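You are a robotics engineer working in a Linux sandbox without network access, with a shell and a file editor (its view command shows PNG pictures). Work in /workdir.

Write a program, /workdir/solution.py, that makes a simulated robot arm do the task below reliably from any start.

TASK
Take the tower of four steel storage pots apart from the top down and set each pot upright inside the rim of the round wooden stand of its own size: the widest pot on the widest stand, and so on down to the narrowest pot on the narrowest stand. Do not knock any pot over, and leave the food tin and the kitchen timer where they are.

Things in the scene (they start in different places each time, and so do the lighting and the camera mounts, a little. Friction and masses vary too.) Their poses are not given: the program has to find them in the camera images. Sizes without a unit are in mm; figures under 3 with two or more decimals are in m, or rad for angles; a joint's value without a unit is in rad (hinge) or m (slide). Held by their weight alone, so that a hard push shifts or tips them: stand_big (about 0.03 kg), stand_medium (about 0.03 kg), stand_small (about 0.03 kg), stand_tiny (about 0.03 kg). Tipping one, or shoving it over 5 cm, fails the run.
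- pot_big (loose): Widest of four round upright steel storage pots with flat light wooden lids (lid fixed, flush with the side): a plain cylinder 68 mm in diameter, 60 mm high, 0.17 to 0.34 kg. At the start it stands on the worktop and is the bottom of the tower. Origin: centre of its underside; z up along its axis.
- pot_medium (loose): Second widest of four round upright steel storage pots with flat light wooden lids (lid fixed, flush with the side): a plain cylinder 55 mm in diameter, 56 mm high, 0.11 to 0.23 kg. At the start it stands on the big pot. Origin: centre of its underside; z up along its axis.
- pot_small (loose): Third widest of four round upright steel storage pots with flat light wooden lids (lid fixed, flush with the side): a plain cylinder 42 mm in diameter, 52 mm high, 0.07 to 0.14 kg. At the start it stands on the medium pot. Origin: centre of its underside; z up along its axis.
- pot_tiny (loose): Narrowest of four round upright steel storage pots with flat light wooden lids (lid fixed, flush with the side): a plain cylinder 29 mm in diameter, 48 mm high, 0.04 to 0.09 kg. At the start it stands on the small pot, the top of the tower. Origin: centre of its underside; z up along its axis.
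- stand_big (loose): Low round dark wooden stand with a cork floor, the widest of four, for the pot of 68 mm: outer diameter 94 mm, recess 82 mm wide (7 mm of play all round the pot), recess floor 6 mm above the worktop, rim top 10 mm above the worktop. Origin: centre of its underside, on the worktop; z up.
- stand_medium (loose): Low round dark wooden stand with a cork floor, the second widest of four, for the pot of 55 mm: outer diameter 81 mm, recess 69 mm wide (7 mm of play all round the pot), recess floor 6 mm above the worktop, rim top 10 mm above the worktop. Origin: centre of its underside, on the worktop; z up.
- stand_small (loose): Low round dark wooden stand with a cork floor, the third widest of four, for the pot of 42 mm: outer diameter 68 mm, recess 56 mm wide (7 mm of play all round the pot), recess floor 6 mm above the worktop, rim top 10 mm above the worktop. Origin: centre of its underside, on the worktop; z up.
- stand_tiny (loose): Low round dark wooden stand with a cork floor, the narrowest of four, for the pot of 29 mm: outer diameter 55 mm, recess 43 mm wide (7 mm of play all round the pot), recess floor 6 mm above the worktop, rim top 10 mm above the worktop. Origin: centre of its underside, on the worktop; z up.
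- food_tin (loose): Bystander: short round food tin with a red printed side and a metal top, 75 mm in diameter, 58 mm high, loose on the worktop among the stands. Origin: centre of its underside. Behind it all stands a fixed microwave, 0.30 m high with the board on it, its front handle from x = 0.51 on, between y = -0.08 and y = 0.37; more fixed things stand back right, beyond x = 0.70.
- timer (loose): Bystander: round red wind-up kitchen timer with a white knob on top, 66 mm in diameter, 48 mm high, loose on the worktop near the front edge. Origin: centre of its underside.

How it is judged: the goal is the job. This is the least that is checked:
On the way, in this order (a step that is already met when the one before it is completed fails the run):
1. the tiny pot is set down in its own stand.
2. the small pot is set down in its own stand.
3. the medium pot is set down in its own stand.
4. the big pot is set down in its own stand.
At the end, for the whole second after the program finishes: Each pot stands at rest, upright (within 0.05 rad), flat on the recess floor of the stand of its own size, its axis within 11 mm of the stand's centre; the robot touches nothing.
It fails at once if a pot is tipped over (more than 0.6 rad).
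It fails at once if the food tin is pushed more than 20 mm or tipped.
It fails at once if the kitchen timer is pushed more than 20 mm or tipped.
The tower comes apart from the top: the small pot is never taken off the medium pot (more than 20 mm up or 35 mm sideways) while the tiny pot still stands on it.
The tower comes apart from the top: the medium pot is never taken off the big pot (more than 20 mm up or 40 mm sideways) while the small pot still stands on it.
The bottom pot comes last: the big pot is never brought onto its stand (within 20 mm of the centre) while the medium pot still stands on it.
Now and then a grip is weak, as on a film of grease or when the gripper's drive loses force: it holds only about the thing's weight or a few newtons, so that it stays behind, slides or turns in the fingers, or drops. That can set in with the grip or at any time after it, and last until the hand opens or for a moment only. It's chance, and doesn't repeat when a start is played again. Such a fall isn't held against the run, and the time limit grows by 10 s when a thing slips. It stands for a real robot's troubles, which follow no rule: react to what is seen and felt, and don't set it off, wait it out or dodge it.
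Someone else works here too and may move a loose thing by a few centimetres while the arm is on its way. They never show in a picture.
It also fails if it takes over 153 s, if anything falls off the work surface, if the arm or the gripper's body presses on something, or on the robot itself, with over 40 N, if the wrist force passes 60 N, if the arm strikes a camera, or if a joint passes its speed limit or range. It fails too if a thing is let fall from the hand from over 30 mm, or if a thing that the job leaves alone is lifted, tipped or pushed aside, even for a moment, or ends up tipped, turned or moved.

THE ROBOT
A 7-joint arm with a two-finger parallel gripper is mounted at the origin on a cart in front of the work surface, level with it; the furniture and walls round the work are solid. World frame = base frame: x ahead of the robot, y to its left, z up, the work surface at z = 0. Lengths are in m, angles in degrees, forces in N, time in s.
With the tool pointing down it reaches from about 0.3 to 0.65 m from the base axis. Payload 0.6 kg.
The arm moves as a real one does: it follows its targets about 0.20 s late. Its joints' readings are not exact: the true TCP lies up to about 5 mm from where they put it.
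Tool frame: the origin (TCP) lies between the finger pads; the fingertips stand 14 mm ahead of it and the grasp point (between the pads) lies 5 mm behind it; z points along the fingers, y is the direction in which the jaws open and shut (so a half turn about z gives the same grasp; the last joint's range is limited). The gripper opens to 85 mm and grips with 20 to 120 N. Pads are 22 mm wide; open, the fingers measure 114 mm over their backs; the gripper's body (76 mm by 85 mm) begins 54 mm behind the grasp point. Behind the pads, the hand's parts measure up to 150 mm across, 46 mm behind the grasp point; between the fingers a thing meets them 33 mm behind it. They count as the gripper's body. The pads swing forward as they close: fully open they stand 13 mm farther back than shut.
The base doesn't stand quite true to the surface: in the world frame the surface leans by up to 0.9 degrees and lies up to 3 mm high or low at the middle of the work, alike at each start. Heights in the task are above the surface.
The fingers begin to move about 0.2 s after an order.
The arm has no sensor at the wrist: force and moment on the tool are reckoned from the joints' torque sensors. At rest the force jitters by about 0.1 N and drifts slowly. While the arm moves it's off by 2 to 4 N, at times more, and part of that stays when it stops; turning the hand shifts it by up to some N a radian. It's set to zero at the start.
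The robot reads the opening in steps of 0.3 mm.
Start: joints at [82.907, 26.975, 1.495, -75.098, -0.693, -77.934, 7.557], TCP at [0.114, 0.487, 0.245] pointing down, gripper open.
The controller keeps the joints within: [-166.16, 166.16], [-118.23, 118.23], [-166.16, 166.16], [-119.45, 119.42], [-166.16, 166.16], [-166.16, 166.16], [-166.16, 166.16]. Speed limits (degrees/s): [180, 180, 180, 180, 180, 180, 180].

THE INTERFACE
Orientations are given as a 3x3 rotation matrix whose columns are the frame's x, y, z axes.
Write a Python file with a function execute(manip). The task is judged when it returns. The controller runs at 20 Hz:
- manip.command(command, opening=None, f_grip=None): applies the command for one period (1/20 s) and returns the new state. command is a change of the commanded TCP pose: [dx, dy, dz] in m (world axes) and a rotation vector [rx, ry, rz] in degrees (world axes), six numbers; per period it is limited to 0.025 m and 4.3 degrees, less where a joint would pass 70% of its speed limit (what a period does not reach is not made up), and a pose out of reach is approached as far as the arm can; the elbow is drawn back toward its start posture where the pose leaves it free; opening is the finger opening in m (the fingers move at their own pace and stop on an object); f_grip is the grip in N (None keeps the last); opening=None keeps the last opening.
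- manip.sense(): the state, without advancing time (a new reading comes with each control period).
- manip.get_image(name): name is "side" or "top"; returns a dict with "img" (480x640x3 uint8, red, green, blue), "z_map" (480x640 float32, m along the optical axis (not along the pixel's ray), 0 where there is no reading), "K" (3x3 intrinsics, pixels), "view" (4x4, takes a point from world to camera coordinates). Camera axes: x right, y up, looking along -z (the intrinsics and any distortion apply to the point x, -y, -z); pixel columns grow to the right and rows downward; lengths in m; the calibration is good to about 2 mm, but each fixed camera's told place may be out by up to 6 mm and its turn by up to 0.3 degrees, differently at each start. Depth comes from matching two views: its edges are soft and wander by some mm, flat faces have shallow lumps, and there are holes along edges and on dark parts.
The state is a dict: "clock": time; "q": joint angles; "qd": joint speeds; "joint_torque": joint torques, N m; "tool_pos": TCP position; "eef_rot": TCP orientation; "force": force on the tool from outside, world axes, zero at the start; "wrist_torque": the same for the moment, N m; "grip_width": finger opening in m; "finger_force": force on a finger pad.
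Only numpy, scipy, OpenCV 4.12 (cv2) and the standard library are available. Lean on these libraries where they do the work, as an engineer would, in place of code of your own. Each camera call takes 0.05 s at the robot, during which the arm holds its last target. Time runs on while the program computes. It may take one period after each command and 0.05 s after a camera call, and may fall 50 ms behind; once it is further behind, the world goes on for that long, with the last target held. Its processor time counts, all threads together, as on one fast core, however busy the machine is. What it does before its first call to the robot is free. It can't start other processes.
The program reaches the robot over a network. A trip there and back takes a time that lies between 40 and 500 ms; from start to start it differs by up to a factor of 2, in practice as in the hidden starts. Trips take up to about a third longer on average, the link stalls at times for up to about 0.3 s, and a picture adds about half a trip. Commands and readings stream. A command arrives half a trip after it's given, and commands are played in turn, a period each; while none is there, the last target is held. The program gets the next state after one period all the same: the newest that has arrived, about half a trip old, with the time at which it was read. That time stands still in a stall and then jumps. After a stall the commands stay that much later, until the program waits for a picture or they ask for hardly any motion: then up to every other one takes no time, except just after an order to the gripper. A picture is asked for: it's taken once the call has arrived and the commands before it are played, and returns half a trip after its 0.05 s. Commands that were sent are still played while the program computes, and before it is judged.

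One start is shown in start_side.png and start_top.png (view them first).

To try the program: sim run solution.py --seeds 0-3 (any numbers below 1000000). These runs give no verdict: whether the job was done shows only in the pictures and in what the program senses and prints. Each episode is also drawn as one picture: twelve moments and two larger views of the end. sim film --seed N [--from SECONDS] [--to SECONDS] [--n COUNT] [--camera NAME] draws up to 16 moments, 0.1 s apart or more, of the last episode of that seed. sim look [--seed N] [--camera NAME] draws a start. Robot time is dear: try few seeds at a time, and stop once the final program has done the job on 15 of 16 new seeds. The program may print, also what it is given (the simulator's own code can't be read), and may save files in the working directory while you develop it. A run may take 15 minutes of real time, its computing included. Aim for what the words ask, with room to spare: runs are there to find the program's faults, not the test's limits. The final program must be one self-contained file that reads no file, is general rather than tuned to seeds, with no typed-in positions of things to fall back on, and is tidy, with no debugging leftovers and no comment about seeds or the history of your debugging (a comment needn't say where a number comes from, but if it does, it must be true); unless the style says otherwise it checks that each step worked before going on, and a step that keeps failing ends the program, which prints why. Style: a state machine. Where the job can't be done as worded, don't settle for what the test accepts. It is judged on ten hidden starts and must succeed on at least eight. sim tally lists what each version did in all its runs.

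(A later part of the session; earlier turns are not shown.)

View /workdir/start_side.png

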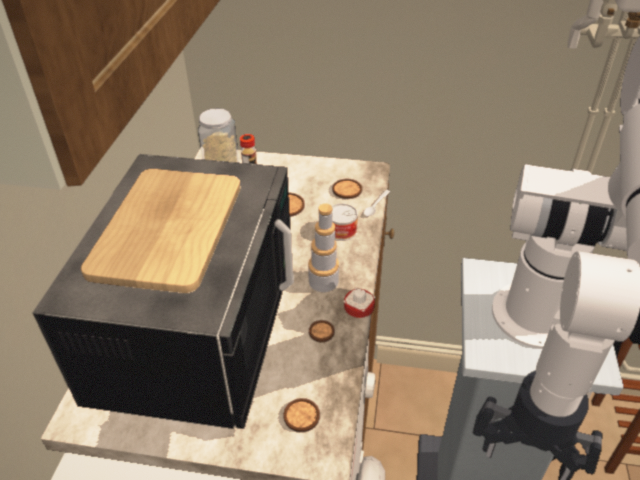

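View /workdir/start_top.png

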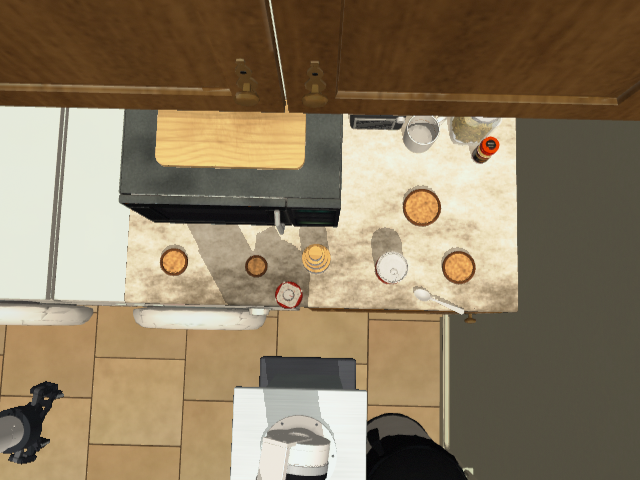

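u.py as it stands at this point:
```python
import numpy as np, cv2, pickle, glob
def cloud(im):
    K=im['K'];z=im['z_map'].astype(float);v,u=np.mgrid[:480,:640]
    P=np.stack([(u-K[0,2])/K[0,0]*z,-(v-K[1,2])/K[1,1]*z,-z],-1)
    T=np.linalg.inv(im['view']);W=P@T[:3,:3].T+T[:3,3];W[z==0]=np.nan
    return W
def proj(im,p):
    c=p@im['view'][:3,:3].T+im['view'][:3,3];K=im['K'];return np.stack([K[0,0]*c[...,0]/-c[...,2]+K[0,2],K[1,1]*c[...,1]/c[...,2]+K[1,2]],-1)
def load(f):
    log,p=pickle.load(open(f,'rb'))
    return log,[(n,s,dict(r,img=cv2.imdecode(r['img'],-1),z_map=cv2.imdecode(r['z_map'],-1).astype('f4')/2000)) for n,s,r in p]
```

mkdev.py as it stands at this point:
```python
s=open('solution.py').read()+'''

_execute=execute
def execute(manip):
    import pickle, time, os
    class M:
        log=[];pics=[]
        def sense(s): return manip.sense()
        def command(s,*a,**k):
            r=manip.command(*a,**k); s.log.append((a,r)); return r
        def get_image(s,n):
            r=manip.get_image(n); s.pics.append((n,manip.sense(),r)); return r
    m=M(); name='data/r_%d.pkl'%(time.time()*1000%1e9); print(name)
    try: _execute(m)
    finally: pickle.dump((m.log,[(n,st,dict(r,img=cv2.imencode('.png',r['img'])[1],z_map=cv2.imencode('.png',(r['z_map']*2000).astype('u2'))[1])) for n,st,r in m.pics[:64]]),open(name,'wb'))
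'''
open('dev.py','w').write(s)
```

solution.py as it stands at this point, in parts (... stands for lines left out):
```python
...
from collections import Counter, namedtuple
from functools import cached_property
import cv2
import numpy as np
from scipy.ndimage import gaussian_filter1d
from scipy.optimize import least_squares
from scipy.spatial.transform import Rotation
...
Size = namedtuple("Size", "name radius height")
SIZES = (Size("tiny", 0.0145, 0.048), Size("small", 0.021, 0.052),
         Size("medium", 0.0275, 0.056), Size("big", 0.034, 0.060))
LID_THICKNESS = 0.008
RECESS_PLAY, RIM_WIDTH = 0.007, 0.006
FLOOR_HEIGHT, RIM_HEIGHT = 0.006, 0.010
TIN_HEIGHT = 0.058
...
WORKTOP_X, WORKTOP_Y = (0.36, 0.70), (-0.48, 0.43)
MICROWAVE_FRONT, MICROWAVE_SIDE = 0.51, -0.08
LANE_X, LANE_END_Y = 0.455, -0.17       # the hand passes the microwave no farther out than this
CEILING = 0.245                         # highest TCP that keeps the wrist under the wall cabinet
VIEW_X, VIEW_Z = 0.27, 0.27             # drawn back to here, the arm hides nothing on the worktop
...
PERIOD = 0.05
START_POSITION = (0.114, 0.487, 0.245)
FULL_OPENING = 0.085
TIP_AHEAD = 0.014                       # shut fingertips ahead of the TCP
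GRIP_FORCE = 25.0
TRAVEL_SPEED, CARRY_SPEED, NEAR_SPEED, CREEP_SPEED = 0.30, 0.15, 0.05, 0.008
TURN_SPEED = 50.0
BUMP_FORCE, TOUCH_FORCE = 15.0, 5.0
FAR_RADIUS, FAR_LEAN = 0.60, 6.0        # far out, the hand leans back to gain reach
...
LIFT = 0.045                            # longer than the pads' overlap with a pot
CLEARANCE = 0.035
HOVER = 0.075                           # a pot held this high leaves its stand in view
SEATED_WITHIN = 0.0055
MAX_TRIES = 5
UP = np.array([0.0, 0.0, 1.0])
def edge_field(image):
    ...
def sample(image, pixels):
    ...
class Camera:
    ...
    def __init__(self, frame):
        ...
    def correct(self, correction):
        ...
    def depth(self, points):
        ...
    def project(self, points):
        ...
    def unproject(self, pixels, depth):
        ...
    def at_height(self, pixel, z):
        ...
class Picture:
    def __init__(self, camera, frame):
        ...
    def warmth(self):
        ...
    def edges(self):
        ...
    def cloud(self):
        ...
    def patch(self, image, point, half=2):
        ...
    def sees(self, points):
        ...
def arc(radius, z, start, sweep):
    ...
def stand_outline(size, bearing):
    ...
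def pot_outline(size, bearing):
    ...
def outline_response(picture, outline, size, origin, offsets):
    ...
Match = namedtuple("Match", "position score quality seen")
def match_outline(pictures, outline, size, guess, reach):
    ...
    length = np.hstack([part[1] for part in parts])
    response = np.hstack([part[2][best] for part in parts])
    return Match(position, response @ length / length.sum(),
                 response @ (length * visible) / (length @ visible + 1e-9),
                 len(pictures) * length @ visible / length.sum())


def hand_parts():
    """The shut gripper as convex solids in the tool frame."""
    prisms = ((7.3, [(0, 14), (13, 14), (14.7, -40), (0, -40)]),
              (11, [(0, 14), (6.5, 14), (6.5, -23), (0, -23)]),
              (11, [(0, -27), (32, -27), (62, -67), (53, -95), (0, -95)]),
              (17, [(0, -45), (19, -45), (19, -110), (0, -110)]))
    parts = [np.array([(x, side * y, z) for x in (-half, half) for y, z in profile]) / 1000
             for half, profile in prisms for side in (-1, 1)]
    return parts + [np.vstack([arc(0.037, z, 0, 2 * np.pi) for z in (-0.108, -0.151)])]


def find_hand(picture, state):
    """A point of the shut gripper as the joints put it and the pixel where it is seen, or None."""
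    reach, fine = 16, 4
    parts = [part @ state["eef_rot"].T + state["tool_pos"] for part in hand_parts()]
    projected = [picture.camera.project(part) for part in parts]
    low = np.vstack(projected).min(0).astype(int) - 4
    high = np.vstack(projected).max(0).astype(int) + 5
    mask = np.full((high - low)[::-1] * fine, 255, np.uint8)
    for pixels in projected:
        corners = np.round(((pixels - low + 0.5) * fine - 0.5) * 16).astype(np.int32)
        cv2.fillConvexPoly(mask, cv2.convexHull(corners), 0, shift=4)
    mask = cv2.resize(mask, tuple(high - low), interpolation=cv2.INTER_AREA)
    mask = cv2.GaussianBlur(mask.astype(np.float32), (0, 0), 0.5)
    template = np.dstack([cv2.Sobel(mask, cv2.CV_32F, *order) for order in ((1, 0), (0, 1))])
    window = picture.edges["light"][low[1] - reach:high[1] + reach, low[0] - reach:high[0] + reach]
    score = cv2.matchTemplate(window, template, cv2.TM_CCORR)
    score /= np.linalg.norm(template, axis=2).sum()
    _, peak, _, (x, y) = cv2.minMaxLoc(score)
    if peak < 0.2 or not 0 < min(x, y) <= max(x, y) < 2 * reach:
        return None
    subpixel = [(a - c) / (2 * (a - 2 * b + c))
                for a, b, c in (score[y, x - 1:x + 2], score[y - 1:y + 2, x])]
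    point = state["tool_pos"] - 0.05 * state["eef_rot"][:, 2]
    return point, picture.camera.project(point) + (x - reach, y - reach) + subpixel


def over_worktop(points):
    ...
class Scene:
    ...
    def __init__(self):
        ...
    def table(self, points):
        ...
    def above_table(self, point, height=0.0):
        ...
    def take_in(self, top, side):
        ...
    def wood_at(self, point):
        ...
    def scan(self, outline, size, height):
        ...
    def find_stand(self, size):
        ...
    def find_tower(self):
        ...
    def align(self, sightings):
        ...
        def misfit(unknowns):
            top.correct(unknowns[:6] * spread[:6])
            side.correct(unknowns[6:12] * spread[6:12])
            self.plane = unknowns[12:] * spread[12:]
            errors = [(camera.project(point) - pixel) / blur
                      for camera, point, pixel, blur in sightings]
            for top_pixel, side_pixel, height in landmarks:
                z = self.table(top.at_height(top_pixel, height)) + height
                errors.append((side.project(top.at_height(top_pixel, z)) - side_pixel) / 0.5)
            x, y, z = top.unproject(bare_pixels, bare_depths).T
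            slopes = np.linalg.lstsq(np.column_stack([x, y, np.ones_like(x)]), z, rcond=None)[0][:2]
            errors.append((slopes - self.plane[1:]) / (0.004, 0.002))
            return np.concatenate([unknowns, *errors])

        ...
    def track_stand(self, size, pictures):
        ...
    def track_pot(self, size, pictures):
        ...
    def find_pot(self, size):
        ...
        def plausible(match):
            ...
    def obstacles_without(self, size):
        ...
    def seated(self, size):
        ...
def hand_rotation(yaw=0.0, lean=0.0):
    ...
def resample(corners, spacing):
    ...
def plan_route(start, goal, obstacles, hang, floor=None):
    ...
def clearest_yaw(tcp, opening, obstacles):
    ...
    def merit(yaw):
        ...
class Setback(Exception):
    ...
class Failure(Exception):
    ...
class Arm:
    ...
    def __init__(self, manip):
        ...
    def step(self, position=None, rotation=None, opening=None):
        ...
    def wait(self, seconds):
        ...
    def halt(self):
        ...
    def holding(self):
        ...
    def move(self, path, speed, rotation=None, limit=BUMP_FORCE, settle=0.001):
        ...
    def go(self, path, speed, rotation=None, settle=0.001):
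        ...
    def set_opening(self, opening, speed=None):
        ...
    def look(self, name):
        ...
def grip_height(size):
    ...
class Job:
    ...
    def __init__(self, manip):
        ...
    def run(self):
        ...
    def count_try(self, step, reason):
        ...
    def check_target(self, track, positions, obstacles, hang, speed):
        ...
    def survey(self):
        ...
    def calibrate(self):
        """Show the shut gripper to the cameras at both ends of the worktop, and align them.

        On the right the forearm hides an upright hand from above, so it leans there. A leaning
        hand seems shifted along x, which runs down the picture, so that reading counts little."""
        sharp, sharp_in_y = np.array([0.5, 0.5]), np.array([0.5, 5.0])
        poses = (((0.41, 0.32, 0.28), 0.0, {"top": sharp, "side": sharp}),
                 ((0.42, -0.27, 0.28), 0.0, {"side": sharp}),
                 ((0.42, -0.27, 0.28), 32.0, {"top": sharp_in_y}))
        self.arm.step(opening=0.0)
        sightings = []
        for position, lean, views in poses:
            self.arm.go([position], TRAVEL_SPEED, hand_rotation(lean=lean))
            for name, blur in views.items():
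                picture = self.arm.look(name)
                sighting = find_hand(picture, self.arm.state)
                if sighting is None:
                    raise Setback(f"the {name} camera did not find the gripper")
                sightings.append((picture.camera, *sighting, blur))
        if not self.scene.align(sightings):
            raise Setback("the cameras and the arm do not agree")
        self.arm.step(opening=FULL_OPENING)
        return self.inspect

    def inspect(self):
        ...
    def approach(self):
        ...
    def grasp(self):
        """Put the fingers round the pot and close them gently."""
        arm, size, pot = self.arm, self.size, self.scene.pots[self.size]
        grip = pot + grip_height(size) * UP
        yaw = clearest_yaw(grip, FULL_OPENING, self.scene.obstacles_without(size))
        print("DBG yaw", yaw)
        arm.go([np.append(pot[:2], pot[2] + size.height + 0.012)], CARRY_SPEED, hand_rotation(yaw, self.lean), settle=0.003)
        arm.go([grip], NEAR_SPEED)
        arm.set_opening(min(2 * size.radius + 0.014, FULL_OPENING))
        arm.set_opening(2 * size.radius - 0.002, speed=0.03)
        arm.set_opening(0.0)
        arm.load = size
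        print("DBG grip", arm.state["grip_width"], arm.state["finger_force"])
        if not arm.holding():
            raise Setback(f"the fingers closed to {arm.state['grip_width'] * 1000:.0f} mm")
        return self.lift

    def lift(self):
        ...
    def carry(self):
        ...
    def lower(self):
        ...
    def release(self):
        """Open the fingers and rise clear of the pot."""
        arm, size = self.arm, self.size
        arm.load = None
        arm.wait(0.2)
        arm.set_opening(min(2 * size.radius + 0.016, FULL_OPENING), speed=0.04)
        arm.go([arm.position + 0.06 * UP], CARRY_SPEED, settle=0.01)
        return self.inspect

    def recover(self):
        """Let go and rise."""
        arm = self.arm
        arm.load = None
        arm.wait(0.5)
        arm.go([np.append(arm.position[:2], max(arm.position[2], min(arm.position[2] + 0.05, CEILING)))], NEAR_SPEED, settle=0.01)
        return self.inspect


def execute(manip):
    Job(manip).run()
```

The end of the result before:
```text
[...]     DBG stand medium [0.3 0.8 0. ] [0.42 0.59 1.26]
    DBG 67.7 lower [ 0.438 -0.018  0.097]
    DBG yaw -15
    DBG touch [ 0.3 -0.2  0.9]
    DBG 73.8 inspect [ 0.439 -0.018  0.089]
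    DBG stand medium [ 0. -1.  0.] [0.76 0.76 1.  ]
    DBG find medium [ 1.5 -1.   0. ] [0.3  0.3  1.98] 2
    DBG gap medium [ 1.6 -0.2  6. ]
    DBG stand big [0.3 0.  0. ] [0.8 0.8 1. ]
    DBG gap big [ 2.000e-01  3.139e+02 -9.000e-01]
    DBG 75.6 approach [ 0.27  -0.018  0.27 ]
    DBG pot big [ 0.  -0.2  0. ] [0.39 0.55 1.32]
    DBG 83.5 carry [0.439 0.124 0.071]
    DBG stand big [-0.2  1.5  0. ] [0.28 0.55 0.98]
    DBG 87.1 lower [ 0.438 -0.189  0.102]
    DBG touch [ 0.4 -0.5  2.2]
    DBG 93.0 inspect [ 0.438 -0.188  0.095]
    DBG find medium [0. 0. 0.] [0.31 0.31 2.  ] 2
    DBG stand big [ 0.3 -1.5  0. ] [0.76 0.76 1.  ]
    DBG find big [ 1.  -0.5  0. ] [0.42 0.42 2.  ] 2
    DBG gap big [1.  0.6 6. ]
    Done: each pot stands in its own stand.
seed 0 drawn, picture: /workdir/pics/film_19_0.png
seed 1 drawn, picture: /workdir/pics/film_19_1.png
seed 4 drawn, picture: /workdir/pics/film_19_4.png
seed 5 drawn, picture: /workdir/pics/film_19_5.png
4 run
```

```bash
cd /workdir; python3 -c "
from u import *
np.set_printoptions(suppress=True,linewidth=200)
log,p=load('data/r_223119816.pkl')
for a,s in log:
  if 23.0<s['clock']<26.8 or 14.6<s['clock']<17.0: print(round(s['clock'],2),np.round(s['tool_pos']*1000,1),np.round(s['force'],1),a[1] and round(a[1],4),round(s['grip_width']*1000,1),round(s['finger_force'],1))
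"; sim film --seed 4 --from 23.5 --to 26.5 --n 12 --camera side
```

```text
14.62 [ 464.8 -349.   188.9] [2.4 4.9 2.2] None 84.9 0.0
14.68 [ 464.7 -349.1  188.8] [2.3 5.  1.8] None 84.5 0.0
14.72 [ 464.7 -349.1  188.8] [2.5 4.7 1.7] None 78.5 0.0
14.78 [ 464.7 -349.1  188.7] [2.6 4.3 1.9] None 71.8 0.0
14.82 [ 464.7 -349.1  188.6] [2.6 4.2 2.1] None 64.8 0.0
14.88 [ 464.7 -349.1  188.6] [2.4 4.4 1.9] None 57.4 0.0
14.93 [ 464.7 -349.1  188.5] [2.7 4.  2.1] None 49.8 0.0
14.97 [ 464.7 -349.1  188.5] [3.1 3.6 1.6] None 43.7 0.0
15.03 [ 464.6 -349.1  188.4] [2.6 3.2 1.6] 0.0437 43.1 0.0
15.07 [ 464.6 -349.1  188.3] [2.6 3.1 1.8] 0.0423 43.1 0.0
15.12 [ 464.6 -349.1  188.3] [2.8 2.9 1.6] 0.0409 43.1 0.0
15.18 [ 464.6 -349.1  188.3] [2.6 3.2 1.6] 0.0395 43.1 0.0
15.22 [ 464.7 -349.1  188.5] [2.7 3.7 1.3] 0.0381 43.4 0.0
15.28 [ 464.7 -349.1  188.6] [3.  3.1 0.4] 0.0367 43.1 0.0
15.32 [ 464.7 -349.1  188.7] [2.7 3.3 0.4] 0.0354 41.8 0.0
15.38 [ 464.7 -349.1  188.8] [2.5 3.3 1.1] 0.034 40.5 0.0
15.43 [ 464.7 -349.1  188.8] [2.3 3.6 1.1] 0.0326 38.9 0.0
15.47 [ 464.7 -349.1  188.8] [2.5 3.7 0.9] 0.0312 37.6 0.0
15.53 [ 464.7 -349.1  188.9] [2.5 3.4 0.9] 0.0298 36.4 0.0
15.57 [ 464.7 -349.1  188.9] [2.6 3.5 0.9] 0.0284 34.8 0.0
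15.62 [ 464.7 -349.2  188.9] [2.5 3.7 1. ] 0.027 33.5 0.4
15.68 [ 464.7 -349.3  189. ] [2.5 3.1 1.4] 0.027 31.9 0.3
15.72 [ 464.7 -349.3  189. ] [2.5 3.2 1.5] None 30.6 0.2
15.78 [ 464.7 -349.3  189. ] [2.2 3.3 2. ] None 29.3 0.3
15.82 [ 464.8 -349.3  189.2] [1.8 3.5 2.7] None 28.1 25.0
15.88 [ 464.8 -349.3  189.2] [1.4 3.  3.2] 0.0 28.1 25.2
15.93 [ 464.8 -349.3  189.2] [1.8 3.2 2.8] None 28.1 25.2
15.97 [ 464.8 -349.3  189.2] [1.5 3.5 2.7] None 28.1 25.2
16.02 [ 464.8 -349.3  189.2] [1.6 3.3 2.8] None 28.1 25.2
16.07 [ 464.8 -349.3  189.2] [1.6 3.3 2.9] None 28.1 25.2
16.12 [ 464.8 -349.3  189.2] [1.6 3.4 2.8] None 28.1 25.2
16.18 [ 464.8 -349.3  189.2] [1.4 3.3 3. ] None 28.1 25.2
16.23 [ 464.8 -349.3  189.2] [1.4 3.4 3.1] None 28.1 25.2
16.27 [ 464.8 -349.3  189.2] [1.4 3.2 3. ] None 28.1 25.2
16.32 [ 464.8 -349.3  189.2] [1.3 3.1 3.2] None 28.1 25.2
16.38 [ 464.8 -349.3  189.1] [1.3 3.1 3.4] None 28.1 25.2
16.43 [ 464.8 -349.3  189.1] [1.2 3.  3.5] None 28.1 25.3
16.48 [ 464.8 -349.3  189.1] [1.3 3.  3.7] None 28.1 25.3
16.52 [ 464.8 -349.3  189.1] [1.4 3.2 3.8] None 28.1 25.3
16.57 [ 464.8 -349.3  189.2] [1.3 3.5 3.9] None 28.1 25.3
16.62 [ 464.8 -349.3  189.1] [1.4 3.4 3.9] None 28.1 25.3
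16.68 [ 464.8 -349.3  189.2] [1.3 3.3 3.8] None 28.1 25.3
16.73 [ 464.8 -349.3  189.1] [1.3 3.3 3.1] None 28.1 25.3
16.77 [ 464.8 -349.2  189.2] [1.6 2.6 1.9] None 28.1 25.2
16.82 [ 464.3 -348.5  189.3] [ 0.8  3.3 -0.2] None 28.1 25.0
16.88 [ 464.2 -347.9  190. ] [ 0.5  2.3 -1.7] None 28.1 25.0
16.93 [ 464.3 -348.1  191.8] [ 1.5  3.5 -1.2] None 28.1 25.0
16.98 [ 464.5 -348.5  194.3] [ 0.4  4.2 -0.5] None 28.1 25.0
23.02 [ 438.4 -198.3   37.3] [2.4 4.4 1.1] None 28.1 25.0
23.07 [ 438.4 -198.3   36.4] [2.7 4.  2. ] None 28.1 25.0
23.12 [ 438.3 -198.2   35.6] [1.3 4.1 1.4] None 28.1 25.0
23.17 [ 438.3 -198.2   35. ] [0.7 3.5 1.2] None 28.1 25.0
23.22 [ 438.3 -198.2   34.5] [1.4 3.7 2.5] None 28.1 25.0
23.27 [ 438.4 -198.2   34.3] [0.8 3.5 2.5] None 28.1 25.0
23.32 [ 438.4 -198.3   34.1] [0.5 3.5 2.7] None 28.1 25.0
23.37 [ 438.4 -198.3   33.9] [0.4 2.9 1.9] None 28.1 25.0
23.42 [ 438.4 -198.3   33.8] [0.3 3.3 2.1] None 28.1 25.0
23.47 [ 438.3 -198.3   33.6] [0.6 3.5 2.1] None 28.1 25.0
23.52 [ 438.4 -198.3   33.4] [1.6 3.3 1.7] None 28.1 25.0
23.57 [ 438.3 -198.3   33.1] [1.6 3.1 1.7] None 28.1 25.0
23.62 [ 438.3 -198.3   32.8] [1.6 3.6 0.2] None 28.1 25.0
23.67 [ 438.4 -198.3   32.5] [0.2 3.2 0.1] None 28.1 25.0
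23.72 [ 438.4 -198.3   32.2] [0.7 3.3 0.8] None 28.1 25.0
23.77 [ 438.4 -198.3   31.8] [0.8 3.  0.8] None 28.1 25.0
23.82 [ 438.4 -198.3   31.4] [1.1 2.9 1. ] None 28.1 25.0
23.87 [ 438.5 -198.3   31.1] [1.1 3.9 1. ] None 28.1 25.0
23.92 [ 438.5 -198.3   30.8] [0.4 4.2 1.5] None 28.1 25.0
23.97 [ 438.5 -198.3   30.5] [0.  4.3 1.2] None 28.1 25.0
24.02 [ 438.5 -198.3   30.2] [0.1 4.4 1.5] None 28.1 25.0
24.07 [ 438.6 -198.3   29.8] [0.7 3.7 1.2] None 28.1 25.0
24.12 [ 438.5 -198.3   29.4] [0.7 3.1 0.6] None 28.1 25.0
24.17 [ 438.4 -198.3   29. ] [0.4 3.5 1.3] None 28.1 25.0
24.22 [ 438.4 -198.3   28.6] [1.1 3.4 1.4] None 28.1 25.0
24.27 [ 438.4 -198.3   28.3] [1.6 3.8 1.4] None 28.1 25.0
24.32 [ 438.4 -198.3   28. ] [1.2 4.2 1.1] None 28.1 25.0
24.37 [ 438.4 -198.3   27.6] [0.7 5.1 0.6] None 28.1 25.0
24.42 [ 438.4 -198.3   27.3] [1.5 4.6 0.8] None 28.1 25.0
24.47 [ 438.4 -198.3   27. ] [1.5 4.5 0.2] None 28.1 25.0
24.52 [ 438.4 -198.3   26.7] [ 1.4  4.7 -0.1] None 28.1 25.0
24.57 [ 438.4 -198.3   26.3] [1.9 4.2 0.7] None 28.1 25.0
24.62 [ 438.4 -198.3   26.1] [2.  5.2 2.4] None 28.1 26.3
24.67 [ 438.5 -198.4   26. ] [1.6 5.9 4.3] None 28.1 27.1
24.72 [ 438.5 -198.4   25.8] [0.9 6.2 7.4] None 28.1 28.8
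24.77 [ 438.5 -198.4   25.7] [0.5 6.8 9.3] None 28.1 30.1
24.82 [ 438.6 -198.4   25.7] [ 0.3  7.1 10.8] None 28.1 31.1
24.87 [ 438.5 -198.4   25.7] [0.3 7.  9.8] None 28.1 30.6
24.92 [ 438.5 -198.4   25.7] [0.3 7.1 9.8] None 28.1 30.7
24.97 [ 438.5 -198.4   25.7] [0.2 6.9 9.6] None 28.1 30.5
25.02 [ 438.5 -198.4   25.7] [0.3 6.9 9.8] 0.0281 28.1 30.5
25.07 [ 438.5 -198.4   25.7] [0.5 7.  9.3] 0.03 28.1 30.3
25.12 [ 438.5 -198.4   25.7] [1.  7.  8.9] 0.0318 28.1 30.2
25.17 [ 438.5 -198.4   25.7] [1.4 6.8 8.6] 0.0337 28.1 30.0
25.22 [ 438.5 -198.4   25.8] [1.4 6.7 8.1] 0.0356 28.1 29.8
25.27 [ 438.5 -198.4   25.7] [1.6 6.6 6.2] 0.0375 28.7 12.0
25.32 [ 438.5 -198.1   25.7] [1.1 5.7 6.2] 0.0394 30.3 2.7
25.37 [ 438.6 -197.9   25.5] [1.5 5.1 5.5] 0.0412 32.2 2.3
25.42 [ 438.6 -197.9   25.5] [1.7 4.7 4.1] 0.0431 34.1 1.6
25.47 [ 438.4 -198.    25.4] [1.9 3.9 2.6] 0.045 36.0 0.9
25.52 [ 438.1 -198.2   25.4] [2.5 3.3 0.4] 0.045 38.0 0.2
25.57 [ 437.7 -198.5   25.4] [2.2 4.2 0.7] None 39.9 0.0
25.62 [ 437.8 -198.6   25.5] [2.6 4.3 0.3] None 41.8 0.0
25.67 [ 438.  -198.6   25.7] [3.  4.9 0.6] None 43.7 0.0
25.72 [ 438.1 -198.6   25.7] [3.3 5.1 0.4] None 45.0 0.0
25.77 [ 438.1 -198.6   25.8] [2.9 4.8 0.8] None 45.0 0.0
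25.82 [ 438.2 -198.6   25.8] [3.2 5.  1. ] None 45.0 0.0
25.87 [ 438.2 -198.6   25.9] [3.4 4.9 1.3] None 45.0 0.0
25.92 [ 438.1 -198.5   25.9] [3.1 5.2 1.5] None 45.0 0.0
25.97 [ 437.9 -198.4   26.1] [3.5 5.7 0.6] None 45.0 0.0
26.02 [ 437.7 -198.3   26.9] [ 1.4  5.8 -0.5] None 45.0 0.0
26.07 [ 437.7 -198.2   28.6] [ 3.4  4.5 -0.5] None 45.0 0.0
26.12 [ 437.7 -198.3   31.3] [ 2.6  4.9 -0.4] None 45.0 0.0
26.17 [ 437.9 -198.3   35. ] [ 3.1  3.9 -1.6] None 45.0 0.0
26.22 [ 438.1 -198.3   39.5] [ 1.4  3.6 -1.4] None 45.0 0.0
26.27 [ 438.3 -198.3   44.8] [ 1.4  4.  -2.2] None 45.0 0.0
26.32 [ 438.5 -198.3   50.4] [ 1.5  4.5 -1.8] None 45.0 0.0
26.37 [ 438.8 -198.2   56.3] [ 1.6  4.4 -1.1] None 45.0 0.0
26.42 [ 438.9 -198.4   62.1] [ 2.   3.1 -1.1] None 45.0 0.0
26.47 [ 439.  -198.6   67.6] [-0.1  3.3 -1.5] None 45.0 0.0
26.52 [ 439.1 -198.7   72.4] [ 1.1  3.4 -0.8] None 45.0 0.0
26.57 [ 439.1 -198.7   76.4] [2.6 3.2 0.4] None 45.0 0.0
26.62 [ 439.  -198.7   79.3] [0.5 5.  1. ] None 45.0 0.0
26.67 [ 438.8 -198.6   81.4] [ 0.2  4.5 -1.8] None 45.0 0.0
26.72 [ 438.6 -198.5   82.8] [0.8 4.4 0.4] None 45.0 0.0
26.77 [ 438.4 -198.5   83.7] [ 1.6  5.5 -0.3] None 45.0 0.0
picture: /workdir/pics/part_0_4.png
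```

View /workdir/pics/part_0_4.png

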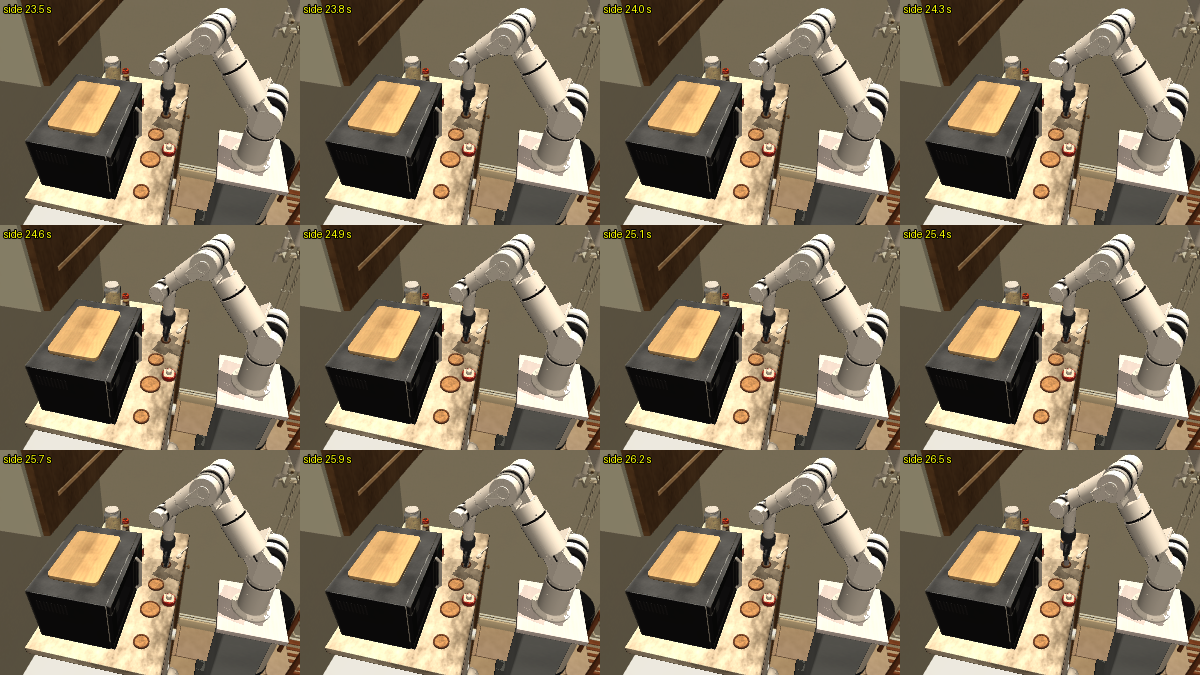

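```bash
cd /workdir; cat > show3.py <<'E'
from u import *
import sys
T=[]
for f in sys.argv[1:]:
  log,p=load(f);row=[]
  for i,(n,s,r) in enumerate(p):
    if n=='side' and i>5 and p[i-1][0]=='side':
      c=proj(r,s['tool_pos']).astype(int);row.append(cv2.resize(r['img'][c[1]-30:c[1]+60,c[0]-40:c[0]+40,::-1],None,fx=5,fy=5,interpolation=cv2.INTER_CUBIC))
  T.append(np.hstack((row+[row[0]*0]*4)[:4]))
cv2.imwrite('pics/m.png',np.vstack(T))
E
python3 show3.py data/r_223119816.pkl data/r_223119819.pkl data/r_223119855.pkl
```

View /workdir/pics/m.png

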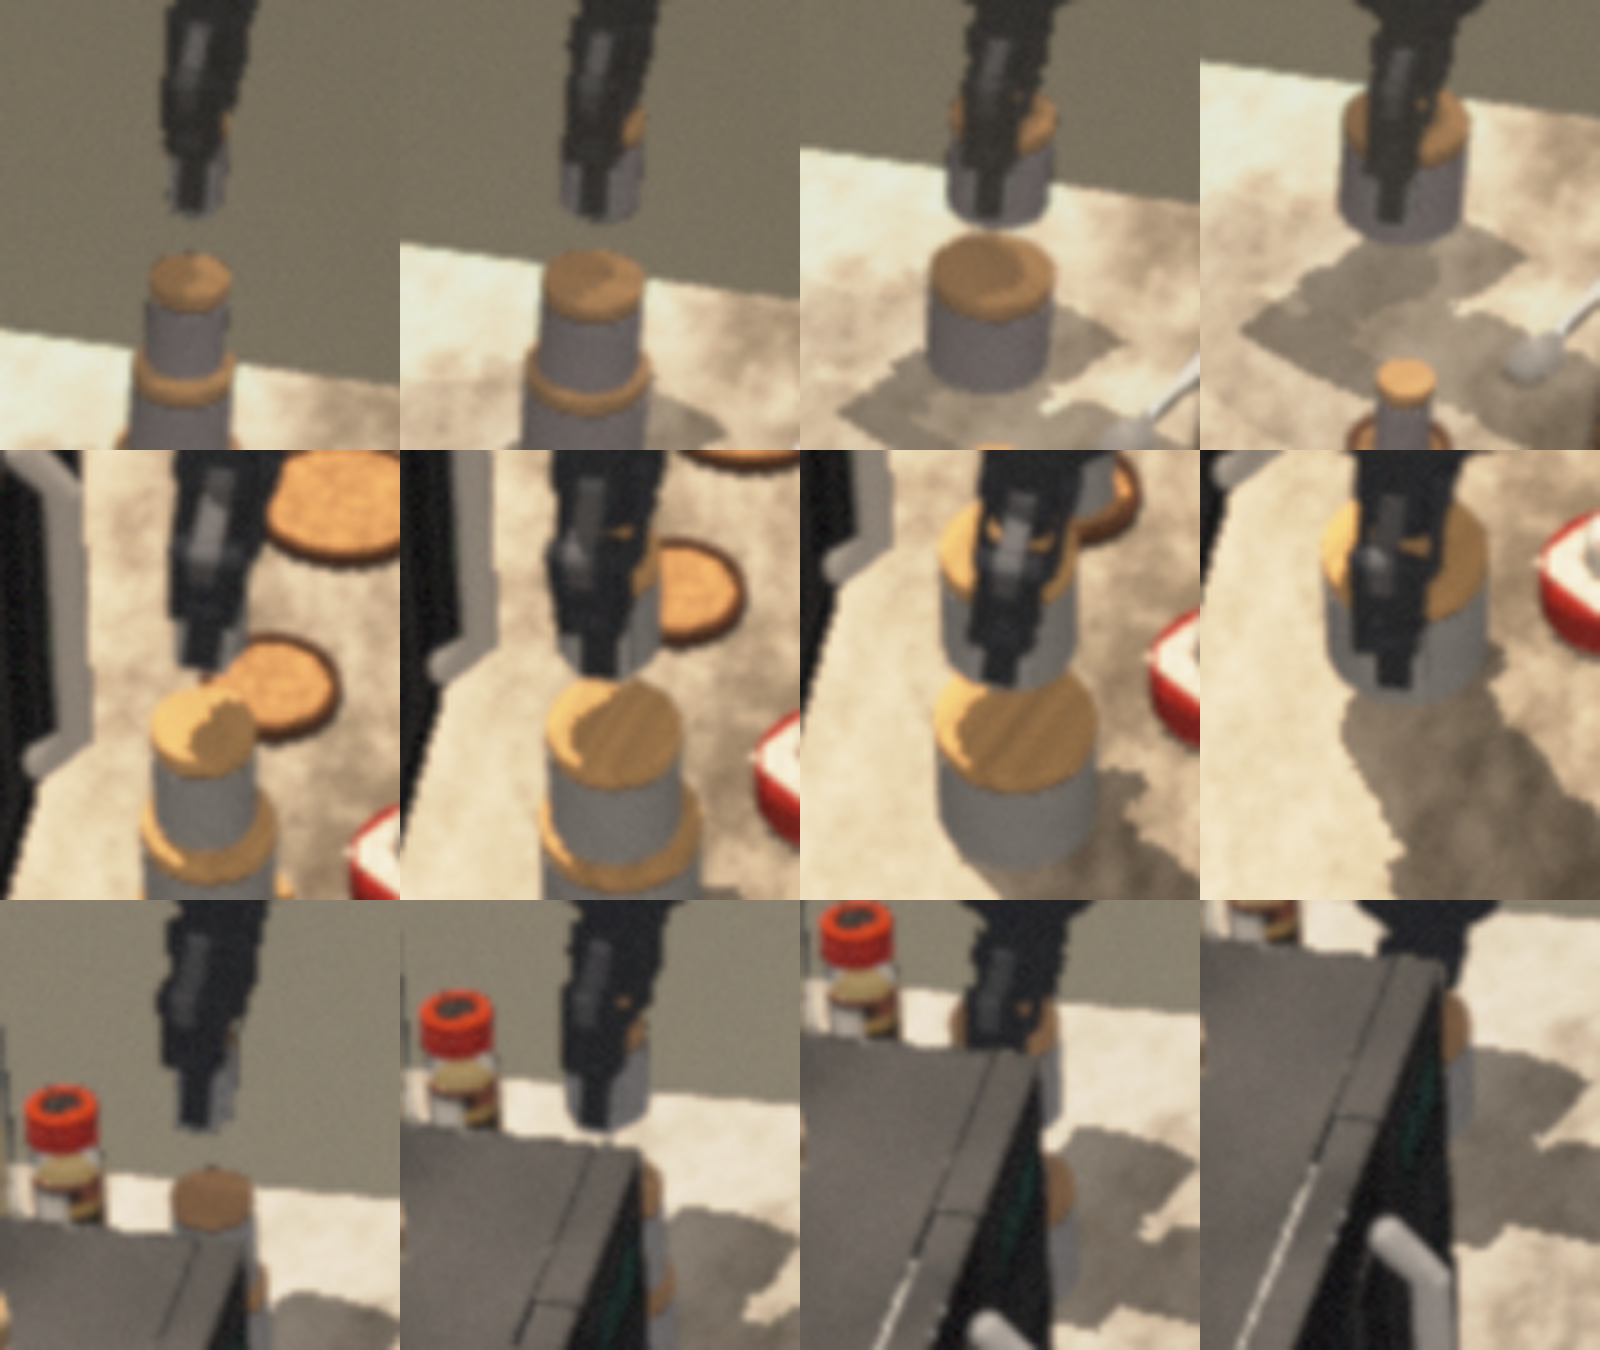

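```bash
cd /workdir; python3 - <<'E'
s=open('solution.py').read()
a=s.index("def hand_parts");b=s.index("def find_hand")
s=s[:a]+'''def hand_parts():
    """The shut gripper as the cameras see it: convex solids in the tool frame."""
    prisms = ((7.3, [(0, 6.5), (13, 6.5), (14.7, -47), (0, -47)]),      # half width, profile in mm
              (11, [(0, 6.5), (6.5, 6.5), (6.5, -30), (0, -30)]),
              (11, [(0, -34), (32, -34), (62, -74), (53, -103), (0, -103)]),
              (17, [(0, -52), (19, -52), (19, -118), (0, -118)]))
    parts = [np.array([(x, side * y, z) for x in (-half, half) for y, z in profile]) / 1000
             for half, profile in prisms for side in (-1, 1)]
    return parts + [np.vstack([arc(0.037, z, 0, 2 * np.pi) for z in (-0.1155, -0.1585)])]


'''+s[b:]
s=s.replace('''            errors = [(camera.project(point) - pixel) / blur
                      for camera, point, pixel, blur in sightings]''','''            errors = [(camera.project(point) - pixel) / 0.5 for camera, point, pixel in sightings]''')
a=s.index('''        """Show the shut gripper''');b=s.index("        self.arm.step(opening=0.0)")
s=s[:a]+'''        """Show the shut gripper to the cameras at both ends of the worktop, and align them.

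        On the right the forearm hides an upright hand from above, so it leans there."""
        poses = (((0.41, 0.32, 0.28), 0.0), ((0.42, -0.27, 0.28), 32.0))
'''+s[b:]
s=s.replace("for position, lean, views in poses","for position, lean in poses").replace("for name, blur in views.items():","for name in (\"top\", \"side\"):").replace("(picture.camera, *sighting, blur)","(picture.camera, *sighting)")
a=s.index("    def recover");b=s.index("def execute")
s=s[:a]+'''    def recover(self):
        """Back away upward: with the pot if it is up in the hand, else with the fingers open."""
        arm = self.arm
        arm.wait(0.3)
        carrying = arm.load and arm.holding()
        if not carrying:
            arm.load = None
            if arm.state["grip_width"] > 0.01:
                arm.set_opening(FULL_OPENING)
        rise = np.clip(CEILING - arm.position[2], 0.0, 0.03 if carrying else 0.06)
        arm.move([arm.position + rise * UP], 2 * NEAR_SPEED, limit=2 * BUMP_FORCE, settle=0.005)
        return self.carry if carrying else self.inspect


'''+s[b:]
s=s.replace('''        arm.wait(0.2)
        arm.set_opening(min(2''','''        arm.set_opening(min(2''')
open('solution.py','w').write(s)
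E
python3 mkdev.py; rm data/r_*; cat > flt.sh <<'E'
grep -vE "DBG (stand|find|pot) .*\[ ?-?[01]\.[0-9]? +-?[01]\.[0-9]? +0\. ?\] \[0\.[2-7]|yaw 0|DBG grip|DBG [0-9.]+ (grasp|release|lift|survey|calibrate|approach|lower)|drawn|printed:" $1 | awk '/^seed/{delete seen} !(/DBG gap/ && ($0 ~ /[0-9][0-9]\.|e\+/ || seen[$3]++))'
E
sim run dev.py --seeds 6-13 > o2.txt; sh flt.sh o2.txt
```

```text
seed 6: ran (94.4 s, 1.94 s of it while the program computed)
  peaks (forces smoothed over 0.04 s; joint_speed as a share of its limit): {'wrist_N': 20.56, 'joint_speed': 0.46}
    data/r_223313554.pkl
    DBG align [-1.5 -3.3  5.  -1.9 -3.7  0.1 -1.8  1.4 -1.6  1.6 -1.9  1.1  0.4 -2.
     -3.6] [-0.3 -0.7  0.2 -0.4  0.4  0.7 -0.3  0.7 -0.2 -0.8  1.6 -0.1 -0.2 -0.2
      0.3 -0.2 -0.8 -0.5 -0.2  0.7 -0.1  0.7  0.  -0.7]
    DBG 7.3 inspect [ 0.42 -0.27  0.28]
    DBG 18.2 carry [0.44  0.291 0.238]
    DBG touch [ 0.1 -0.2  0.9]
    DBG 28.3 inspect [ 0.456 -0.057  0.094]
    DBG gap tiny [ 0.1 -0.7  6. ]
    DBG 38.5 carry [0.443 0.291 0.186]
    DBG touch [ 0.6 -0.  24.2]
    DBG 44.9 inspect [0.465 0.136 0.116]
    DBG find tiny [ 9. -2.  0.] [0.17 0.18 0.95] 1
    DBG scan []
    46.7 s, inspect: the tiny pot was not found upright
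    DBG 46.7 recover [0.27  0.136 0.27 ]
    DBG 48.2 inspect [0.27  0.136 0.27 ]
    DBG gap small [-0.5  0.7  6. ]
    DBG 57.1 carry [0.442 0.294 0.132]
    DBG touch [ 0.1 -0.2  1.9]
    DBG 67.5 inspect [ 0.428 -0.19   0.097]
    DBG gap medium [-0.2 -0.9  6. ]
    DBG 78.1 carry [0.442 0.293 0.076]
    DBG stand big [ 3.5 -1.7  0. ] [0.18 0.63 0.43]
    DBG touch [ 0.9 -0.7  3.9]
    DBG 90.0 inspect [ 0.593 -0.287  0.103]
    DBG stand big [-2.   0.8  0. ] [0.51 0.58 0.91]
    DBG gap big [ 3.2 -1.4  6. ]
    Done: each pot stands in its own stand.
seed 7: ran (101.37 s, 1.66 s of it while the program computed)
  peaks (forces smoothed over 0.04 s; joint_speed as a share of its limit): {'wrist_N': 9.98, 'joint_speed': 0.46}
    data/r_223313485.pkl
    DBG align [ 1.2  2.5  3.8  0.4  1.5  5.1 -0.9  1.4  4.1  1.6 -4.4 -1.  -1.5 -0.3
     -7.3] [ 0.1 -0.9 -0.1  0.4  0.   0.7  0.2 -0.5 -0.1 -0.8 -0.1 -0.4 -0.1 -0.2
      0.2  0.6 -0.   0.4  0.2  0.5 -0.   0.6]
    DBG 7.2 inspect [ 0.42 -0.27  0.28]
    DBG 17.5 carry [ 0.459 -0.389  0.24 ]
    DBG stand tiny [-27.5 -22.2   0. ] [0.15 0.16 0.47]
    DBG touch [ 0.5 -0.5  0.4]
    DBG 33.3 inspect [ 0.615 -0.26   0.093]
    DBG gap tiny [ 0.1 -1.4  6. ]
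    DBG 43.3 carry [ 0.457 -0.387  0.188]
    DBG touch [ 0.1 -0.2 -0.7]
    DBG 53.6 inspect [ 0.459 -0.045  0.09 ]
    DBG gap small [-0.2 -3.4  6. ]
    DBG 63.7 carry [ 0.454 -0.389  0.134]
    DBG touch [ 0.1 -0.1 -0.2]
    DBG 74.5 inspect [0.447 0.145 0.091]
    DBG find medium [-1.  -2.2  0. ] [0.44 0.44 2.  ] 2
    DBG gap medium [-0.7 -1.9  6. ]
    DBG 85.2 carry [ 0.454 -0.388  0.078]
    DBG touch [0.3 0.  0.5]
    DBG 97.5 inspect [0.445 0.317 0.095]
    DBG find big [ 0.3 -2.2  0. ] [0.58 0.58 2.  ] 2
    DBG gap big [ 0.2 -2.8  6. ]
    Done: each pot stands in its own stand.
seed 8: ran (103.7 s, 1.67 s of it while the program computed)
  peaks (forces smoothed over 0.04 s; joint_speed as a share of its limit): {'wrist_N': 12.96, 'joint_speed': 0.46}; upsets: ['stand_tiny was moved 16 mm at 20.5 s']
    data/r_223313537.pkl
    DBG align [-0.3 -1.9  0.6  0.1 -1.7  1.   0.1 -0.4  1.1  1.7  5.3 -2.1  1.3 -4.5
     -2. ] [-0.3 -0.  -0.2  0.1  0.3  0.1  0.1  0.1  0.2 -0.4 -0.1  0.3  0.1 -1.2
      0.5  0.1 -0.6  0.1 -0.1  0.8 -0.1 -0.4]
    DBG 7.3 inspect [ 0.42 -0.27  0.28]
    DBG 18.2 carry [0.438 0.322 0.24 ]
    DBG stand tiny [10. 12.  0.] [0.26 0.51 0.95]
    DBG touch [ 0.1 -0.2  1.5]
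    DBG 28.9 inspect [ 0.45  -0.03   0.095]
    DBG gap tiny [-0.4 -2.7  6. ]
    DBG 39.2 carry [0.438 0.322 0.188]
    DBG stand small [-0.2 -2.   0. ] [0.24 0.48 0.88]
    DBG touch [ 0.2 -0.4  2.8]
    DBG 50.3 inspect [ 0.431 -0.226  0.097]
    DBG gap small [-0.3 -2.8  6. ]
    DBG 61.2 carry [0.435 0.321 0.134]
    DBG stand medium [-27.2 -34.    0. ] [0.1  0.14 0.86]
    DBG touch [ 0.6 -0.5  4.8]
    DBG 79.9 inspect [ 0.593 -0.267  0.1  ]
    DBG gap medium [0.4 0.5 6. ]
    DBG 91.4 carry [0.436 0.321 0.078]
    DBG touch [ 0.3 -0.1  1.4]
    DBG 99.7 inspect [0.46  0.125 0.1  ]
    DBG gap big [ 1.2 -0.3  6. ]
    Done: each pot stands in its own stand.
seed 9: ran (94.23 s, 1.75 s of it while the program computed)
  peaks (forces smoothed over 0.04 s; joint_speed as a share of its limit): {'wrist_N': 8.99, 'joint_speed': 0.46}; upsets: ['stand_tiny was moved 22 mm at 18.2 s']
    data/r_223313562.pkl
    DBG align [ 2.2  1.8 -1.2 -4.9 -1.5  4.  -6.1  4.5  3.3  1.7 -2.5  3.4 -1.  -5.8
     -8.1] [ 0.  -0.1 -0.3  0.3  0.2  0.4  0.3 -0.7  0.1 -0.4  0.2 -1.2 -0.2  0.
      0.4  0.3  0.   0.3 -0.1  1.  -0.3  0.2]
    DBG 7.4 inspect [ 0.42 -0.27  0.28]
    DBG 16.8 carry [ 0.449 -0.357  0.241]
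    DBG stand tiny [-13.8 -12.    0. ] [0.2  0.49 0.51]
    DBG touch [ 0.4 -0.5 -4.6]
    DBG 26.8 inspect [ 0.581 -0.276  0.088]
    DBG stand tiny [-5.8 -5.5  0. ] [0.64 0.64 1.  ]
    DBG find tiny [-1.5 -6.7  0. ] [0.54 0.6  1.7 ] 2
    DBG gap tiny [ 4.4 -1.7  5.9]
    DBG 37.2 carry [ 0.452 -0.359  0.189]
    DBG touch [ 0.2 -0.1 -0.3]
    DBG 48.7 inspect [0.456 0.147 0.09 ]
    DBG find small [-1.  -2.2  0. ] [0.42 0.42 2.  ] 2
    DBG gap small [-0.9 -2.1  6. ]
    DBG 59.7 carry [ 0.452 -0.36   0.135]
    DBG stand medium [0. 3. 0.] [0.27 0.55 0.92]
    DBG touch [ 0.2 -0.4 -0.1]
    DBG 68.2 inspect [ 0.426 -0.195  0.095]
    DBG stand medium [ 0.5 -3.2  0. ] [0.74 0.74 1.  ]
    DBG find medium [-1.7 -2.   0. ] [0.43 0.43 2.  ] 2
    DBG gap medium [-2.1  1.   6. ]
    DBG 78.0 carry [ 0.452 -0.36   0.079]
    DBG touch [0.3 0.  1.7]
    DBG 90.2 inspect [0.45  0.289 0.096]
    DBG find big [ 0.5 -3.2  0. ] [0.55 0.55 2.  ] 2
    DBG gap big [ 0.4 -3.3  6. ]
    Done: each pot stands in its own stand.
seed 10: ran (95.59 s, 1.72 s of it while the program computed)
  peaks (forces smoothed over 0.04 s; joint_speed as a share of its limit): {'wrist_N': 9.97, 'joint_speed': 0.46}
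    data/r_223440272.pkl
    DBG align [-0.1  1.1  0.4 -0.8 -1.3  4.6 -2.8  2.   2.8  1.7 -5.3  2.  -0.1 -7.2
     -3.9] [-0.1 -0.2 -0.2 -0.1  0.3  0.4  0.1 -0.1 -0.1 -0.3 -0.1 -0.5 -0.1 -0.2
      0.2  0.3  0.1  0.1  0.4  0.7 -0.3  0.2]
    DBG 7.3 inspect [ 0.42 -0.27  0.28]
    DBG 16.6 carry [ 0.439 -0.205  0.24 ]
    DBG stand tiny [-25.8 -18.    0. ] [0.12 0.09 0.84]
    DBG touch [ 0.6 -0.6  2.1]
    DBG 32.3 inspect [ 0.591 -0.26   0.094]
    DBG gap tiny [0.4 0.3 6. ]
    DBG 42.6 carry [ 0.44  -0.2    0.188]
    DBG touch [ 0.4  0.  -1. ]
    DBG 54.3 inspect [0.453 0.288 0.09 ]
    DBG gap small [ 0.2 -0.5  6. ]
    DBG 65.0 carry [ 0.441 -0.198  0.134]
    DBG touch [ 0.1 -0.2 -0.2]
    DBG 73.6 inspect [ 0.448 -0.02   0.094]
    DBG gap medium [ 0.3 -1.2  6. ]
    DBG 83.5 carry [ 0.441 -0.2    0.078]
    DBG touch [ 0.3 -0.6  1.7]
    DBG 91.6 inspect [ 0.452 -0.354  0.101]
    DBG gap big [1.2 1.5 6. ]
    Done: each pot stands in its own stand.
seed 11: ran (108.14 s, 1.73 s of it while the program computed)
  peaks (forces smoothed over 0.04 s; joint_speed as a share of its limit): {'wrist_N': 11.52, 'joint_speed': 0.46}
    data/r_223442306.pkl
    DBG align [-2.4 -1.2  2.5  4.5 -2.1  3.  -1.8  5.3  2.8 -2.5 -0.8 -3.5  0.8 -1.
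     -3.6] [ 0.  -0.3 -0.2  0.1  0.2  0.   0.7 -0.1 -0.1 -0.3  0.1 -1.6  0.1  0.3
     -0.3  0.2  0.1  1.1 -0.1  0.1]
    DBG 7.2 inspect [ 0.42 -0.27  0.28]
    DBG 17.3 carry [0.443 0.147 0.239]
    DBG stand tiny [-47.   43.3   0. ] [0.12 0.09 0.73]
    DBG touch [ 0.5 -0.6  2.7]
    DBG 35.7 inspect [ 0.604 -0.272  0.096]
    DBG gap tiny [-0.6 -0.7  6. ]
    DBG 46.5 carry [0.442 0.149 0.187]
    DBG touch [ 0.3 -0.3  3.2]
    DBG 54.7 inspect [ 0.462 -0.035  0.096]
    DBG gap small [-0.4  0.1  6. ]
    64.2 s, lift: the medium pot slipped out of the fingers
    DBG 64.2 recover [0.441 0.146 0.127]
    DBG 65.6 inspect [0.441 0.146 0.187]
    DBG find medium [-1.   9.3  0. ] [0.62 0.62 2.  ] 2
    DBG 74.9 carry [0.439 0.155 0.133]
    DBG touch [ 0.4 -0.7  3.3]
    DBG 85.7 inspect [ 0.471 -0.385  0.099]
    DBG gap medium [-0.4  0.4  6. ]
    DBG 96.3 carry [0.441 0.148 0.077]
    DBG touch [0.4 0.  0.5]
    DBG 104.2 inspect [0.431 0.299 0.098]
    DBG gap big [ 0.5 -1.8  6. ]
    Done: each pot stands in its own stand.
seed 12: ran (95.07 s, 1.63 s of it while the program computed)
  peaks (forces smoothed over 0.04 s; joint_speed as a share of its limit): {'wrist_N': 12.95, 'joint_speed': 0.46}
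    data/r_223457374.pkl
    DBG align [ 0.2  1.  -1.7  0.3 -3.8  3.2 -0.8  2.7  4.9  1.9  0.   2.6 -0.8 -0.6
     -3.7] [-0.4 -0.6  0.1 -0.1  0.5  0.3  0.   0.2  0.2 -1.6  0.5  0.8  0.1 -0.9
      0.2 -1.2 -0.4  1.4 -0.4  0.8 -0.2  0.3  0.  -0.3]
    DBG 7.1 inspect [ 0.42 -0.27  0.28]
    DBG 17.9 carry [0.432 0.322 0.237]
    DBG touch [ 0.1 -0.1  0.4]
    DBG 26.5 inspect [0.447 0.119 0.091]
    DBG gap tiny [-0.8  0.9  6. ]
    DBG 36.1 carry [0.434 0.32  0.185]
    DBG stand small [ 1.  -2.2  0. ] [0.2  0.51 0.79]
    DBG touch [ 0.2 -0.5  2.9]
    DBG 48.0 inspect [ 0.465 -0.354  0.096]
    DBG gap small [ 1.2 -2.4  6. ]
    DBG 59.1 carry [0.433 0.319 0.131]
    DBG touch [ 0.1 -0.1  1.3]
    DBG 68.6 inspect [ 0.462 -0.025  0.095]
    DBG gap medium [ 1.1 -1.4  6. ]
    DBG 78.8 carry [0.435 0.32  0.075]
    DBG stand big [ 2.2 -0.5  0. ] [0.15 0.59 0.24]
    DBG touch [ 0.5 -0.4  3.6]
    DBG 90.8 inspect [ 0.602 -0.253  0.102]
    DBG gap big [1.5 0.2 6. ]
    Done: each pot stands in its own stand.
seed 13: ran (99.93 s, 1.62 s of it while the program computed)
  peaks (forces smoothed over 0.04 s; joint_speed as a share of its limit): {'wrist_N': 18.88, 'joint_speed': 0.46}; upsets: ['stand_tiny was moved 32 mm at 6.0 s']
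    data/r_223467833.pkl
    DBG align [ 2.4  0.8  1.2 -1.2 -2.7  1.4 -1.8  0.   2.9  3.3  0.5 -0.9 -1.6  2.4
     -6.9] [ 0.1 -0.5 -0.1  0.2  0.1  0.2  0.3 -0.2 -0.1 -0.2 -0.4 -0.1  0.  -0.3
     -0.  -0.2 -0.2  0.5  0.4  0.2 -0.1 -0. ]
    DBG 7.2 inspect [ 0.42 -0.27  0.28]
    DBG stand tiny [-17.5 -26.7   0. ] [0.72 0.72 1.  ]
    DBG 17.1 carry [ 0.598 -0.291  0.24 ]
    DBG touch [ 0.1 -0.2 -0.2]
    DBG 26.3 inspect [ 0.41  -0.241  0.092]
    DBG gap tiny [-1.7 -0.2  6. ]
    DBG 36.4 carry [ 0.6   -0.292  0.188]
    DBG touch [ 0.3 -0.2  0.1]
    DBG 49.6 inspect [0.45  0.314 0.088]
    DBG find small [-0.7 -2.5  0. ] [0.59 0.59 2.  ] 2
    DBG gap small [-0.9 -3.5  6. ]
    DBG pot medium [2.2 1.3 0. ] [0.18 0.59 0.39]
    DBG 61.1 carry [ 0.601 -0.291  0.134]
    DBG touch [ 0.4 -0.6  0.6]
    DBG 69.7 inspect [ 0.453 -0.361  0.096]
    DBG find medium [-2.2 -1.   0. ] [0.64 0.64 2.  ] 2
    DBG gap medium [-2.  -1.3  6. ]
    DBG pot big [-0.8 -3.7  0. ] [0.11 0.51 0.23]
    DBG yaw -15
    DBG 84.1 carry [ 0.6   -0.289  0.078]
    DBG touch [ 0.3 -0.1 -0.1]
    DBG 96.1 inspect [0.44  0.148 0.095]
    DBG find big [ 0.5 -2.2  0. ] [0.54 0.54 2.  ] 2
    DBG gap big [ 0.7 -2.9  6. ]
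    Done: each pot stands in its own stand.
8 run
```

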